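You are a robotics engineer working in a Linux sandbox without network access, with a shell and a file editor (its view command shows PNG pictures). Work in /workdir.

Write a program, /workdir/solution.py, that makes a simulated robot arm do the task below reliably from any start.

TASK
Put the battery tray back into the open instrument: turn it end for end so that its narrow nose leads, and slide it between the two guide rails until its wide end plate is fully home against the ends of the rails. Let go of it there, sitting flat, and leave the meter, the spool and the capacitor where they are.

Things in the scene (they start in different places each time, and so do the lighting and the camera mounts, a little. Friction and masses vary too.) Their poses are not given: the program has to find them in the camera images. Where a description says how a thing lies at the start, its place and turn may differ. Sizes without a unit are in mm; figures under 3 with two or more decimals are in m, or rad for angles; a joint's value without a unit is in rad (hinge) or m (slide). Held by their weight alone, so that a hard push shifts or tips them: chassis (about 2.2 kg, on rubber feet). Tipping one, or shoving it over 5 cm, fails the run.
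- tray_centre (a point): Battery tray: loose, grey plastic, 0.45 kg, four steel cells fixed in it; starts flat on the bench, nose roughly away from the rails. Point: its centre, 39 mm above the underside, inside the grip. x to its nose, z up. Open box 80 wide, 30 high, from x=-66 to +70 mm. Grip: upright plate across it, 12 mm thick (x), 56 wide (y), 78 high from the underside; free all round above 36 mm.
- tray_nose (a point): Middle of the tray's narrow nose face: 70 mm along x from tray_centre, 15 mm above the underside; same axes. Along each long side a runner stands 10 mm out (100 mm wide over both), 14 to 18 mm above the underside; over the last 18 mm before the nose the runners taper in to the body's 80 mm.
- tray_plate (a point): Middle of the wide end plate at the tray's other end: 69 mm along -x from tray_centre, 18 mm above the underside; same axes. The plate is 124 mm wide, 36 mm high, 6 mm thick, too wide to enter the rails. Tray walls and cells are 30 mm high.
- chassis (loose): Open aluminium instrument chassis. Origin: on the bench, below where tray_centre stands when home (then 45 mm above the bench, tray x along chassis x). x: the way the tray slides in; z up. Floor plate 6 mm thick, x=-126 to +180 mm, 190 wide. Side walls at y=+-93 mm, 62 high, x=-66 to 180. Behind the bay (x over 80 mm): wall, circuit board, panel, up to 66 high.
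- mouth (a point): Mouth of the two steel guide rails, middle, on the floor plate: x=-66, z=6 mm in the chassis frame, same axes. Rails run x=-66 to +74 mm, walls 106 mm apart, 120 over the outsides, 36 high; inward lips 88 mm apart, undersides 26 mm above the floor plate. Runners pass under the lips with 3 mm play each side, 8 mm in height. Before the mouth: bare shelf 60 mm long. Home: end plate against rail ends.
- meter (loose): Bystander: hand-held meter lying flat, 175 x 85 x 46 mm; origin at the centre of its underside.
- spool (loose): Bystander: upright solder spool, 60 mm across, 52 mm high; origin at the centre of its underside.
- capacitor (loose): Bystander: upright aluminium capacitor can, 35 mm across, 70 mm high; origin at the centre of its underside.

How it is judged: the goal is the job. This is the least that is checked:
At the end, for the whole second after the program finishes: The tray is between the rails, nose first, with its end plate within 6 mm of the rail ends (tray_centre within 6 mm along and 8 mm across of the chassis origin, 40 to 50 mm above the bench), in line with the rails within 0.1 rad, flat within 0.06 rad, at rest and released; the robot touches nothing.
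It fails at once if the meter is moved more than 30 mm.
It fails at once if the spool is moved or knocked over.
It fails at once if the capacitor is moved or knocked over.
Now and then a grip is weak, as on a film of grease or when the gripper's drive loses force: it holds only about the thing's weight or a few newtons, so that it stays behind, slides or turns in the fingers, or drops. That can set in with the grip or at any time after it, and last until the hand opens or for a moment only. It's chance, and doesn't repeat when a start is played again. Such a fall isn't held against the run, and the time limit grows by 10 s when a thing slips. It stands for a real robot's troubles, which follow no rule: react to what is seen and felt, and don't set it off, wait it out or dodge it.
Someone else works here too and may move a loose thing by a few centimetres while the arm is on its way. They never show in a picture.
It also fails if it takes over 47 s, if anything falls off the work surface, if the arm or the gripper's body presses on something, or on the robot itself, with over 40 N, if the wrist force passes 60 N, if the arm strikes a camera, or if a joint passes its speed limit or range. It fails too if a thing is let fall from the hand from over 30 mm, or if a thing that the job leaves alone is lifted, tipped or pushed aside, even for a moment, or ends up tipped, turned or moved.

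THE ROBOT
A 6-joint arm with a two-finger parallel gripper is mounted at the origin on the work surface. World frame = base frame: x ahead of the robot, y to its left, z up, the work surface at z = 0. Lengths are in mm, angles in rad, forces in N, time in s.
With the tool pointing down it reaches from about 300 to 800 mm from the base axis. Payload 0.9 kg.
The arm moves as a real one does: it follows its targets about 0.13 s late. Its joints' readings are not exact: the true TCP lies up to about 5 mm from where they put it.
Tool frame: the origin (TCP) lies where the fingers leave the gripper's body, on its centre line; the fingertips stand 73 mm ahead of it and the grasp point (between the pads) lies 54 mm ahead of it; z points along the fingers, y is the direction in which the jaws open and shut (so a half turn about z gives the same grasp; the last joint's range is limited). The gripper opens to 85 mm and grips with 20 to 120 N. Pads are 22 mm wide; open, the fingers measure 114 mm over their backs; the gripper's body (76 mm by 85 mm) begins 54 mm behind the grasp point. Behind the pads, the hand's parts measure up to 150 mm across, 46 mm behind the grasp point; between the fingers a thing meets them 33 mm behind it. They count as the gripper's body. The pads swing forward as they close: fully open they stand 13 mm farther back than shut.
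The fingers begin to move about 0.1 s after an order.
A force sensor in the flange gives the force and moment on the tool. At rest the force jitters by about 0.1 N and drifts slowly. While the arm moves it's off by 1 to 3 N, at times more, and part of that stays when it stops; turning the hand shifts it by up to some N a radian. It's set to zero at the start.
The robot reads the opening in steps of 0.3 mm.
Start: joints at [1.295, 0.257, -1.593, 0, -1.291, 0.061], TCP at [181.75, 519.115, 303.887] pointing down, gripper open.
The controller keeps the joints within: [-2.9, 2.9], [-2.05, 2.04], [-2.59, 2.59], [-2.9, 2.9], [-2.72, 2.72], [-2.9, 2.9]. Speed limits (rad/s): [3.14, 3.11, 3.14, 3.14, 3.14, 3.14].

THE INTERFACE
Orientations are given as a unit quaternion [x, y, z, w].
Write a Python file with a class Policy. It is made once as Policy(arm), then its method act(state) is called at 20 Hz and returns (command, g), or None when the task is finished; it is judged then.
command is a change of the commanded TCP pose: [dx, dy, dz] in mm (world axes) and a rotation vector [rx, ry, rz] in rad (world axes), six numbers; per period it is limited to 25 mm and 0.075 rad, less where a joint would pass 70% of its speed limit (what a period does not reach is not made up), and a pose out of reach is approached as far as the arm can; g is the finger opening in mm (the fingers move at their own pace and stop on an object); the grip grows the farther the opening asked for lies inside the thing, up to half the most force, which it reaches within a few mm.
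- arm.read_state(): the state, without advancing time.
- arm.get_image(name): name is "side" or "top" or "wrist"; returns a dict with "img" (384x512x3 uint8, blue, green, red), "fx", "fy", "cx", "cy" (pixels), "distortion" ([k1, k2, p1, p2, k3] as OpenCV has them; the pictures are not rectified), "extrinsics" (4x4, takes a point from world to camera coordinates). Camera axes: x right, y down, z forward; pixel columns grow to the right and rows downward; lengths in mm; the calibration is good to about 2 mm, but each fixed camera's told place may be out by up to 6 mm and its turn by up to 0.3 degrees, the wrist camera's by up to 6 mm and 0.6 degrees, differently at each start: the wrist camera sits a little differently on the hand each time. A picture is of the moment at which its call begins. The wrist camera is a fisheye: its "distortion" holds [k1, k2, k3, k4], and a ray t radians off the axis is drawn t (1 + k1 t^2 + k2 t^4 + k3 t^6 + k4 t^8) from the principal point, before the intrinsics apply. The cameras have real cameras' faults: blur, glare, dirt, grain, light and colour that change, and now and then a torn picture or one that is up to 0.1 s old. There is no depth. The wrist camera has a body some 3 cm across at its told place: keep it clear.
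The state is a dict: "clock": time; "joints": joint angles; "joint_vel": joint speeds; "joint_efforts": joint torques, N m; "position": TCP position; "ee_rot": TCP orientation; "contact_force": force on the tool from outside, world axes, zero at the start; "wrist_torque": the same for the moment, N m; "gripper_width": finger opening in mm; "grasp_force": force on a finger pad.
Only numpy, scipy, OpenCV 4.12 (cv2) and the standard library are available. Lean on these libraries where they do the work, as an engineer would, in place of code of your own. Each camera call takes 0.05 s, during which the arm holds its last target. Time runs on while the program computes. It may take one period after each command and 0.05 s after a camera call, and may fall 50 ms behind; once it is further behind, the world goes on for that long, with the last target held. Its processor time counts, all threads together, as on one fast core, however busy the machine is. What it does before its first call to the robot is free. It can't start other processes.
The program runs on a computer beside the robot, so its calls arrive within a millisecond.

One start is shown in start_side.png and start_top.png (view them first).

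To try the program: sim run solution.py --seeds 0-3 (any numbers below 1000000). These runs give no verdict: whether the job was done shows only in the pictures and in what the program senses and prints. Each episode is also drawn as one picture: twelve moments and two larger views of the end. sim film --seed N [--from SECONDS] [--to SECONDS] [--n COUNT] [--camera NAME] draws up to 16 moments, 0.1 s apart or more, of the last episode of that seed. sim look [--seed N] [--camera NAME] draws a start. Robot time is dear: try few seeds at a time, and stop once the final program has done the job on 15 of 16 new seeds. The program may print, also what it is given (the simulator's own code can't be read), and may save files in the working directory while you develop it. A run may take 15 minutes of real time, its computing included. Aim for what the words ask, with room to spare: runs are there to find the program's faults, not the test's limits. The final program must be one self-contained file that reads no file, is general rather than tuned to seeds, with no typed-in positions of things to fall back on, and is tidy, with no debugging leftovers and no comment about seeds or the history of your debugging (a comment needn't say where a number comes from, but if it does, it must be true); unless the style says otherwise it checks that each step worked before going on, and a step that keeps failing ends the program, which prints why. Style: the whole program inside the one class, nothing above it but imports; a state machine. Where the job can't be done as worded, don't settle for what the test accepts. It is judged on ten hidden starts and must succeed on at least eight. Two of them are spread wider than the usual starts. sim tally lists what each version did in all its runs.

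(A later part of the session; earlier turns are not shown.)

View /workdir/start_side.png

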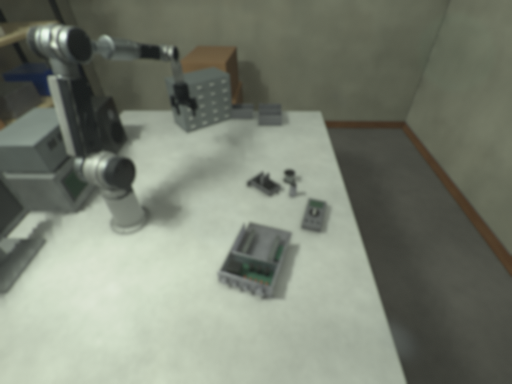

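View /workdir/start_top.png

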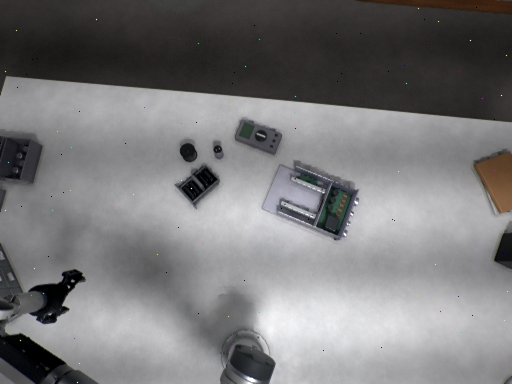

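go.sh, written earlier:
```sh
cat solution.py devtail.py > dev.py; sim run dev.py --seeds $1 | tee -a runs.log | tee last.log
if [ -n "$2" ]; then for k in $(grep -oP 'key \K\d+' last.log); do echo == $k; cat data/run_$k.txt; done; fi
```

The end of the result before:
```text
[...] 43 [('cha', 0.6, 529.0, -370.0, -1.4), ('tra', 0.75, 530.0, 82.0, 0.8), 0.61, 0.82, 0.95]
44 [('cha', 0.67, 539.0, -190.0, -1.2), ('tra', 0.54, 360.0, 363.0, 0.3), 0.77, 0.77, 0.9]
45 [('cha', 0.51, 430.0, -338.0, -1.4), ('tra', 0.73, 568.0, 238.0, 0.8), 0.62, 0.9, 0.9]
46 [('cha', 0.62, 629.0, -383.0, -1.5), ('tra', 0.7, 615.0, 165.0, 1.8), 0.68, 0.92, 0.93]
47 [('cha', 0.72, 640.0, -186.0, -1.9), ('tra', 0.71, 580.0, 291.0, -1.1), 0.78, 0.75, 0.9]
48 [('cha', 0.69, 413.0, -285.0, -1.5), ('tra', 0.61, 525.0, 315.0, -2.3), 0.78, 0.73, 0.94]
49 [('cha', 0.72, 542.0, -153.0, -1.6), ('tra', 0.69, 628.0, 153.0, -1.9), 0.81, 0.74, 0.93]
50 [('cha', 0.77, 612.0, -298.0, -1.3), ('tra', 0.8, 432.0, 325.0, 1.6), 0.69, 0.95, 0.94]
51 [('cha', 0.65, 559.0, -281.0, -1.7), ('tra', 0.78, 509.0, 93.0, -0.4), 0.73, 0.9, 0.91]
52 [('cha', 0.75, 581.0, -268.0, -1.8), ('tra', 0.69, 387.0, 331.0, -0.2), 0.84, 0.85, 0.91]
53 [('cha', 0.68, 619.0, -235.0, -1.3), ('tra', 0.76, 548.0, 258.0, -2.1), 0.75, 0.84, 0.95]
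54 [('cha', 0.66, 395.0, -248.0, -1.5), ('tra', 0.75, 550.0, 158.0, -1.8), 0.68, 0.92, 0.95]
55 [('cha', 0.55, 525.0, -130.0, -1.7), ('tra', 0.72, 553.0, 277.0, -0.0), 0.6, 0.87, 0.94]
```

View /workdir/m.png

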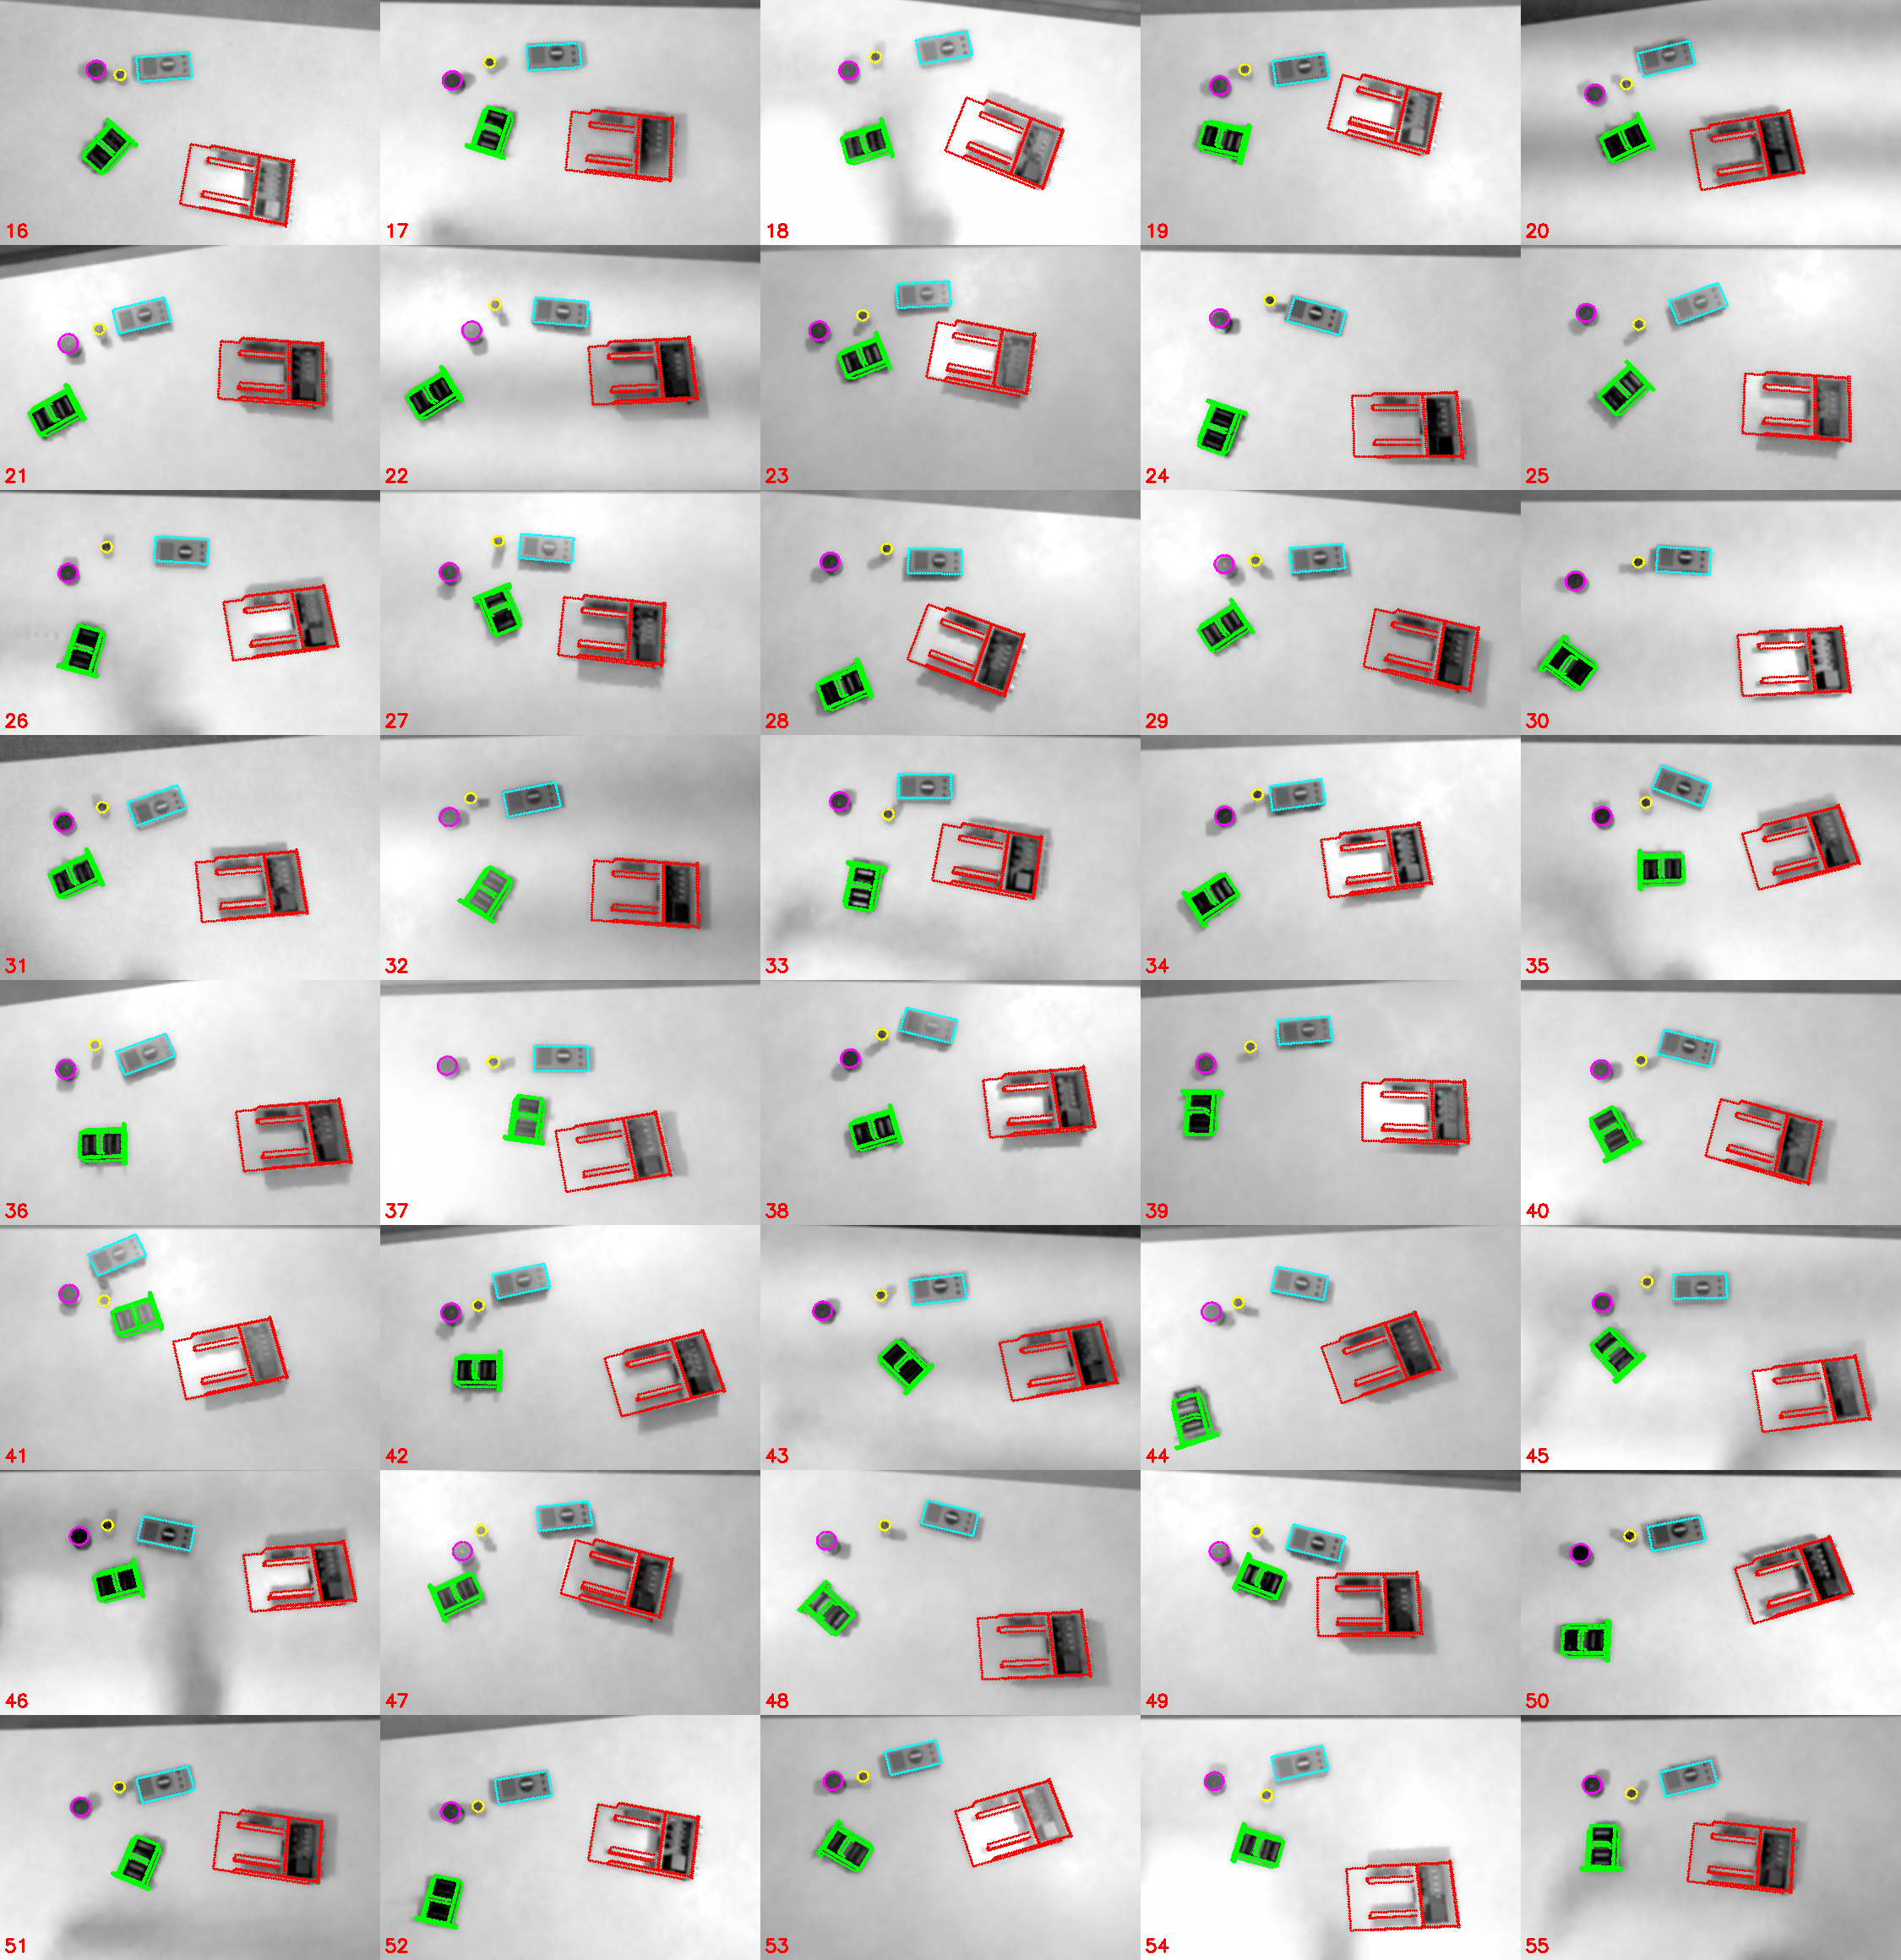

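```bash
cd /workdir; bash go.sh 9,23,41,49 v | grep -v "^[0-9.]* ->" | cut -c1-260
```

```text
seed 9: ran (30.14 s, 1.54 s of it while the program computed)
  peaks (forces smoothed over 0.04 s; joint_speed as a share of its limit): {'wrist_N': 24.67, 'joint_speed': 0.51}; upsets: ['tray was moved 22 mm at 1.9 s']
  printed:
    11.8 s, align: the tray has slipped in the fingers
    The tray is home, 0.4 mm from the rail ends.
    key 533081
seed 23: ran (30.96 s, 1.56 s of it while the program computed)
  peaks (forces smoothed over 0.04 s; joint_speed as a share of its limit): {'wrist_N': 12.52, 'joint_speed': 0.52}; upsets: ['tray was moved 27 mm at 1.6 s']
  printed:
    The tray is home, 0.1 mm from the rail ends.
    key 409843
seed 41: ran (34.1 s, 1.2 s of it while the program computed)
  peaks (forces smoothed over 0.04 s; joint_speed as a share of its limit): {'wrist_N': 8.92, 'joint_speed': 0.48}; upsets: ['tray was moved 15 mm at 1.8 s']
  printed:
    The tray is home, 0.1 mm from the rail ends.
    key 297619
seed 49: ran (18.04 s, 0.94 s of it while the program computed)
  peaks (forces smoothed over 0.04 s; joint_speed as a share of its limit): {'wrist_N': 9.93, 'joint_speed': 0.29}; upsets: ['tray was moved 26 mm at 1.9 s']
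  printed:
    The tray is home, 0.3 mm from the rail ends.
    key 023713
seed 9 drawn, picture: /workdir/pics/film_26_9.png
seed 23 drawn, picture: /workdir/pics/film_26_23.png
seed 41 drawn, picture: /workdir/pics/film_26_41.png
seed 49 drawn, picture: /workdir/pics/film_26_49.png
4 run
== 533081
0.15 {'chassis': (0.66, [490.0, -348.0], -1.408), 'tray': (0.69, [571.0, 260.0], -2.51), 'meter': (0.71, [762.0, 5.0], 1.63), 'spool': (0.85, [758.0, 288.0], -0.08), 'capacitor': (0.91, [713.0, 171.0], 0.08)}
2.59   fit tray 0.81 [547.4, 246.5, -1.2, -0.003, -0.008, -2.483] rel tool [2.3, -27.8, 227.7] 0.31s
2.59   fit tray 0.61 [546.4, 245.7, -1.1, 0.002, 0.024, 0.655] rel tool [2.3, -29.1, 227.6] 0.11s
3.79   fit tray 0.80 [547.5, 246.3, -0.6, -0.007, -0.004, -2.484] rel tool [-0.4, -0.0, 170.2] 0.12s
3.79   fit tray 0.57 [544.3, 243.6, -1.3, 0.005, 0.021, 0.654] rel tool [-0.6, -4.2, 170.8] 0.12s
5.12   fit tray 0.82 [547.9, 245.8, -0.3, 0.0, -0.007, -2.484] rel tool [-0.3, -0.6, 117.0] 0.09s
5.87   fit tray 0.80 [550.4, 247.8, -0.4, -0.002, -0.007, -2.488] rel tool [-0.2, 2.6, 117.1] 0.10s
6.87   fit tray 0.80 [550.0, 247.6, 16.7, -0.004, -0.005, -2.488] rel tool [-0.2, 2.7, 117.2] 0.09s
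7.02   plan [[547.99, 246.13, 134.0, 2.23], [547.99, 246.13, 134.0, 2.23], [547.99, 246.13, 134.0, 2.23], [460.94, -172.2, 134.0, -2.98]]
11.64 {'chassis': (0.66, [490.0, -348.0], -1.408), 'tray': (0.69, [571.0, 260.0], -2.51), 'meter': (0.71, [762.0, 8.0], 1.63), 'spool': (0.85, [758.0, 288.0], -0.08), 'capacitor': (0.91, [713.0, 171.0], 0.08)}
11.79   fit tray 0.55 [459.7, -173.2, 17.0, 0.008, -0.022, -1.409] rel tool [2.5, -0.7, 118.8] 0.08s
15.19   fit tray 0.80 [456.4, -146.0, -0.4, -0.006, 0.007, -1.406] rel tool [0.9, 0.5, 225.6] 0.25s
15.19   fit tray 0.69 [456.7, -148.3, -0.3, 0.009, -0.009, 1.736] rel tool [1.0, -1.7, 225.6] 0.09s
16.26   fit tray 0.78 [456.3, -146.1, 0.0, -0.011, 0.003, -1.408] rel tool [1.0, -0.0, 171.4] 0.08s
16.26   fit tray 0.66 [455.7, -144.5, 0.4, 0.018, -0.001, 1.734] rel tool [1.2, 1.7, 171.0] 0.06s
17.57   fit tray 0.68 [456.9, -146.0, 0.6, -0.002, 0.005, -1.407] rel tool [0.3, -0.0, 116.1] 0.07s
18.32   fit tray 0.69 [456.3, -142.7, 0.4, -0.011, -0.002, -1.41] rel tool [0.7, 3.5, 116.4] 0.09s
19.32   fit tray 0.72 [455.1, -142.6, 17.5, -0.023, 0.003, -1.41] rel tool [1.1, 3.4, 116.6] 0.06s
19.47   plan [[456.98, -146.14, 134.0, -2.98], [456.98, -146.14, 134.0, -2.98], [456.98, -146.14, 134.0, -2.98], [462.39, -172.87, 134.0, -2.98]]
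20.39 {'chassis': (0.66, [490.0, -348.0], -1.408), 'tray': (0.69, [571.0, 260.0], -2.51), 'meter': (0.71, [762.0, 5.0], 1.63), 'spool': (0.85, [758.0, 288.0], -0.08), 'capacitor': (0.91, [713.0, 171.0], 0.08)}
20.54   fit tray 0.71 [460.9, -169.6, 18.1, -0.022, 0.003, -1.408] rel tool [1.0, 3.4, 116.6] 0.05s
20.54   fit chassis 0.78 [481.9, -357.7, -0.0, 0.004, -0.001, -1.409] rel tool [-189.0, 9.7, 18.3, -0.026, 0.004, 0.001] 0.14s
21.96   fit tray 0.69 [458.5, -213.3, 8.8, -0.015, 0.004, -1.408] rel tool [0.8, 3.4, 116.5] 0.05s
21.96   fit chassis 0.72 [482.0, -357.3, 0.1, -0.009, 0.001, -1.409] rel tool [-145.9, -0.1, 8.6, -0.006, 0.003, 0.002] 0.07s
28.73   fit tray 0.70 [481.9, -356.4, 6.2, -0.008, 0.009, -1.404] rel tool [0.2, 4.3, 199.1] 0.07s
28.73   fit chassis 0.81 [481.9, -356.0, -0.3, -0.004, -0.001, -1.406] rel tool [0.4, -0.1, 6.5, -0.005, 0.01, 0.002] 0.08s
== 409843
0.15 {'chassis': (0.69, [605.0, -141.0], -1.811), 'tray': (0.73, [605.0, 210.0], 1.918), 'meter': (0.78, [810.0, 6.0], 1.59), 'spool': (0.88, [692.0, 348.0], -0.08), 'capacitor': (0.93, [734.0, 201.0], -0.08)}
2.57   fit tray 0.84 [618.1, 227.8, 1.7, 0.003, 0.003, 1.925] rel tool [18.0, -11.6, 224.9] 0.27s
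2.57   fit tray 0.68 [618.9, 226.4, 2.4, 0.005, -0.018, -1.213] rel tool [18.2, -10.1, 224.2] 0.09s
3.77   fit tray 0.84 [618.5, 227.9, 2.5, 0.008, 0.004, 1.927] rel tool [0.5, -0.1, 167.5] 0.18s
3.77   fit tray 0.70 [617.3, 229.7, 1.3, -0.016, 0.02, -1.218] rel tool [0.0, -2.2, 168.7] 0.10s
5.12   fit tray 0.78 [619.3, 228.1, 2.6, -0.009, 0.001, 1.926] rel tool [0.0, 0.5, 114.2] 0.09s
5.88   fit tray 0.81 [619.6, 227.3, 2.4, -0.005, 0.002, 1.923] rel tool [0.1, 1.4, 114.3] 0.09s
6.88   fit tray 0.81 [619.2, 227.1, 19.5, -0.008, 0.003, 1.922] rel tool [0.1, 1.4, 114.4] 0.08s
7.03   plan [[618.86, 228.33, 134.0, 0.36], [468.86, 168.33, 134.0, 0.96], [468.86, 168.33, 134.0, 0.96], [528.86, 198.33, 134.0, 1.56]]
9.34 {'chassis': (0.69, [605.0, -141.0], -1.811), 'tray': (0.73, [605.0, 210.0], 1.918), 'meter': (0.78, [810.0, 6.0], 1.59), 'spool': (0.88, [692.0, 348.0], -0.08), 'capacitor': (0.93, [734.0, 201.0], -0.08)}
15.04   fit tray 0.85 [527.5, 203.1, 3.0, -0.003, -0.009, 3.123] rel tool [-3.8, 2.9, 222.4] 0.28s
15.04   fit tray 0.68 [527.1, 203.3, 2.6, 0.004, 0.014, -0.017] rel tool [-4.0, 3.3, 222.8] 0.10s
16.07   fit tray 0.82 [527.4, 202.7, 2.7, -0.004, -0.005, 3.123] rel tool [0.8, 1.0, 169.0] 0.12s
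16.07   fit tray 0.66 [531.2, 203.0, 2.0, 0.01, -0.015, -0.023] rel tool [0.4, -2.8, 169.8] 0.08s
17.38   fit tray 0.81 [527.8, 201.8, 2.6, 0.009, -0.004, 3.122] rel tool [1.6, -0.1, 114.1] 0.09s
18.13   fit tray 0.80 [526.7, 202.0, 2.7, 0.007, -0.001, 3.118] rel tool [1.1, 1.5, 114.1] 0.06s
19.13   fit tray 0.81 [526.1, 201.3, 19.7, 0.012, 0.001, 3.117] rel tool [1.2, 1.4, 114.3] 0.09s
19.28   plan [[527.77, 202.47, 134.0, -1.59], [527.77, 202.47, 134.0, -1.59], [527.77, 202.47, 134.0, -1.59], [647.2, 36.43, 134.0, -0.23]]
21.23 {'chassis': (0.69, [605.0, -141.0], -1.811), 'tray': (0.73, [605.0, 210.0], 1.918), 'meter': (0.78, [810.0, 6.0], 1.59), 'spool': (0.88, [692.0, 348.0], -0.08), 'capacitor': (0.93, [734.0, 201.0], -0.08)}
21.38   fit tray 0.84 [647.6, 35.0, 21.1, -0.007, -0.005, -1.808] rel tool [0.6, 1.5, 113.8] 0.06s
21.38   fit chassis 0.64 [601.1, -141.9, 3.7, -0.013, -0.004, -1.808] rel tool [-182.8, 3.4, 18.3, 0.006, -0.001, -0.001] 0.21s
22.72   fit tray 0.82 [635.3, 0.1, 11.5, -0.011, -0.006, -1.808] rel tool [0.4, 1.5, 113.9] 0.05s
22.72   fit chassis 0.64 [601.2, -142.1, 3.8, -0.013, -0.003, -1.807] rel tool [-146.3, -0.2, 8.2, 0.001, -0.002, -0.001] 0.07s
29.54   fit tray 0.75 [602.0, -141.3, 8.8, -0.01, -0.003, -1.805] rel tool [0.8, 0.6, 196.5] 0.06s
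29.54   fit chassis 0.70 [601.1, -141.3, 2.4, -0.014, -0.008, -1.807] rel tool [-0.1, 0.8, 6.5, 0.004, 0.005, 0.002] 0.09s
== 297619
0.15 {'chassis': (0.74, [525.0, -154.0], -1.367), 'tray': (0.63, [665.0, 107.0], 1.854), 'meter': (0.79, [875.0, 167.0], 2.006), 'spool': (0.71, [737.0, 318.0], 0.04), 'capacitor': (0.67, [707.0, 201.0], 0.04)}
2.76   fit tray 0.78 [670.5, 85.6, 1.7, 0.007, 0.0, 1.89] rel tool [-1.1, 22.4, 225.0] 0.22s
2.76   fit tray 0.59 [671.2, 83.9, 2.2, -0.006, -0.003, -1.252] rel tool [-0.9, 24.2, 224.5] 0.10s
3.86   fit tray 0.76 [670.7, 85.9, 2.0, 0.006, 0.001, 1.888] rel tool [0.1, 0.0, 168.3] 0.13s
3.86   fit tray 0.54 [671.7, 82.3, 1.3, -0.008, -0.022, -1.251] rel tool [-0.1, 3.7, 169.0] 0.09s
5.19   fit tray 0.81 [671.3, 86.1, 1.9, 0.002, -0.002, 1.89] rel tool [0.1, -0.1, 114.7] 0.08s
5.94   fit tray 0.80 [671.8, 85.6, 1.9, -0.004, -0.001, 1.886] rel tool [0.3, 0.5, 114.9] 0.07s
6.94   fit tray 0.81 [671.1, 85.4, 18.9, -0.003, -0.0, 1.886] rel tool [0.2, 0.5, 115.0] 0.09s
7.09   plan [[671.04, 86.08, 134.0, 0.32], [671.04, 86.08, 206.0, 0.32], [701.04, -3.92, 206.0, 0.92], [701.04, -3.92, 206.0, 0.92], [671.04, 56.08, 206.0, 1.52], [671.04, 56.08, 134.0, 1.52]]
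10.50 {'chassis': (0.74, [525.0, -157.0], -1.367), 'tray': (0.63, [665.0, 107.0], 1.854), 'meter': (0.79, [875.0, 167.0], 2.006), 'spool': (0.71, [737.0, 318.0], 0.04), 'capacitor': (0.67, [707.0, 201.0], 0.04)}
16.20   fit tray 0.81 [670.0, 52.8, 1.6, -0.007, -0.009, 3.087] rel tool [4.0, 1.5, 223.8] 0.20s
16.20   fit tray 0.65 [669.7, 53.0, 1.0, 0.007, 0.014, -0.052] rel tool [3.8, 1.8, 224.4] 0.08s
17.21   fit tray 0.80 [669.9, 51.6, 1.8, -0.006, -0.008, 3.087] rel tool [1.7, 0.8, 170.0] 0.08s
17.21   fit tray 0.62 [670.8, 52.3, 0.3, 0.018, 0.0, -0.056] rel tool [1.0, -0.0, 171.5] 0.06s
18.52   fit tray 0.76 [670.2, 51.1, 1.9, 0.003, -0.004, 3.086] rel tool [0.4, 0.4, 114.7] 0.07s
19.27   fit tray 0.76 [669.7, 51.3, 2.1, -0.0, -0.006, 3.086] rel tool [0.3, 1.0, 114.7] 0.08s
20.27   fit tray 0.76 [669.1, 50.9, 19.0, 0.01, -0.004, 3.085] rel tool [0.7, 0.9, 114.9] 0.05s
20.43   plan [[670.34, 51.29, 134.0, -1.63], [670.34, 51.29, 206.0, -1.63], [490.34, 81.29, 206.0, -0.71], [490.34, 81.29, 206.0, -0.71], [487.7, 20.82, 206.0, 0.21], [487.7, 20.82, 134.0, 0.21]]
24.38 {'chassis': (0.74, [525.0, -157.0], -1.367), 'tray': (0.63, [665.0, 107.0], 1.854), 'meter': (0.79, [875.0, 167.0], 2.006), 'spool': (0.71, [737.0, 318.0], 0.04), 'capacitor': (0.67, [701.0, 201.0], 0.04)}
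24.52   fit tray 0.82 [488.6, 20.4, 20.8, -0.004, -0.007, -1.367] rel tool [0.0, 0.8, 114.7] 0.04s
24.52   fit chassis 0.61 [530.4, -163.0, 2.8, -0.016, -0.007, -1.381] rel tool [-187.9, -6.7, 19.1, 0.011, -0.0, 0.014] 0.14s
25.86   fit tray 0.80 [502.1, -19.6, 9.7, -0.007, -0.005, -1.382] rel tool [-0.0, 0.8, 114.9] 0.04s
25.86   fit chassis 0.68 [530.6, -162.9, 3.7, -0.015, -0.005, -1.377] rel tool [-146.0, -0.4, 6.6, 0.008, -0.001, -0.005] 0.07s
32.68   fit tray 0.74 [530.3, -162.3, 8.6, -0.003, -0.001, -1.374] rel tool [-0.1, 0.1, 196.7] 0.06s
32.68   fit chassis 0.83 [530.2, -162.3, 2.4, -0.016, -0.007, -1.377] rel tool [0.1, 0.1, 6.2, 0.013, 0.007, 0.003] 0.08s
== 023713
0.15 {'chassis': (0.69, [556.0, -144.0], -1.488), 'tray': (0.69, [623.0, 160.0], -1.895), 'meter': (0.82, [750.0, -5.0], 1.379), 'spool': (0.76, [698.0, 303.0], 0.08), 'capacitor': (0.94, [767.0, 189.0], -0.08)}
2.62   fit tray 0.76 [625.5, 183.0, -1.5, -0.009, -0.014, -1.893] rel tool [-5.0, -21.9, 228.1] 0.22s
2.62   fit tray 0.68 [625.2, 181.3, -0.5, 0.006, 0.012, 1.248] rel tool [-4.6, -20.1, 227.1] 0.08s
3.73   fit tray 0.76 [625.8, 182.7, -1.6, -0.008, 0.003, -1.895] rel tool [0.3, 0.2, 171.8] 0.16s
3.73   fit tray 0.63 [625.6, 180.7, -0.2, 0.001, 0.017, 1.248] rel tool [0.7, 2.2, 170.4] 0.10s
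5.11   fit tray 0.78 [626.2, 182.1, -1.5, 0.002, -0.012, -1.893] rel tool [0.5, 1.2, 118.2] 0.08s
5.86   fit tray 0.79 [626.0, 180.5, -1.6, 0.002, 0.005, -1.895] rel tool [0.0, 2.4, 118.5] 0.08s
6.86   fit tray 0.79 [625.0, 180.2, 15.3, -0.0, 0.006, -1.895] rel tool [-0.0, 2.4, 118.6] 0.07s
7.01   plan [[626.16, 182.36, 134.0, -0.32], [626.16, 182.36, 134.0, -0.32], [626.16, 182.36, 134.0, -0.32], [541.01, 38.69, 134.0, 0.08]]
8.41 {'chassis': (0.69, [556.0, -144.0], -1.488), 'tray': (0.69, [623.0, 160.0], -1.895), 'meter': (0.82, [750.0, -5.0], 1.379), 'spool': (0.76, [698.0, 303.0], 0.08), 'capacitor': (0.94, [767.0, 189.0], -0.08)}
8.56   fit tray 0.71 [541.5, 36.4, 16.7, -0.01, -0.005, -1.486] rel tool [-0.3, 2.4, 118.4] 0.08s
8.56   fit chassis 0.53 [556.7, -147.8, -0.5, -0.006, 0.006, -1.496] rel tool [-185.0, -1.5, 16.0, -0.004, -0.011, 0.01] 0.24s
9.86   fit tray 0.78 [544.8, -2.3, 8.7, -0.016, -0.001, -1.497] rel tool [-0.6, 2.4, 118.6] 0.07s
9.86   fit chassis 0.55 [556.6, -148.4, -0.5, -0.008, 0.007, -1.499] rel tool [-146.6, -1.3, 8.3, -0.008, -0.007, 0.002] 0.11s
16.67   fit tray 0.70 [556.5, -146.8, 4.9, -0.016, 0.004, -1.494] rel tool [-0.6, 0.7, 200.4] 0.09s
16.67   fit chassis 0.73 [555.8, -146.5, -0.4, -0.009, 0.005, -1.494] rel tool [0.3, 0.7, 5.4, -0.007, -0.001, 0.0] 0.11s
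```

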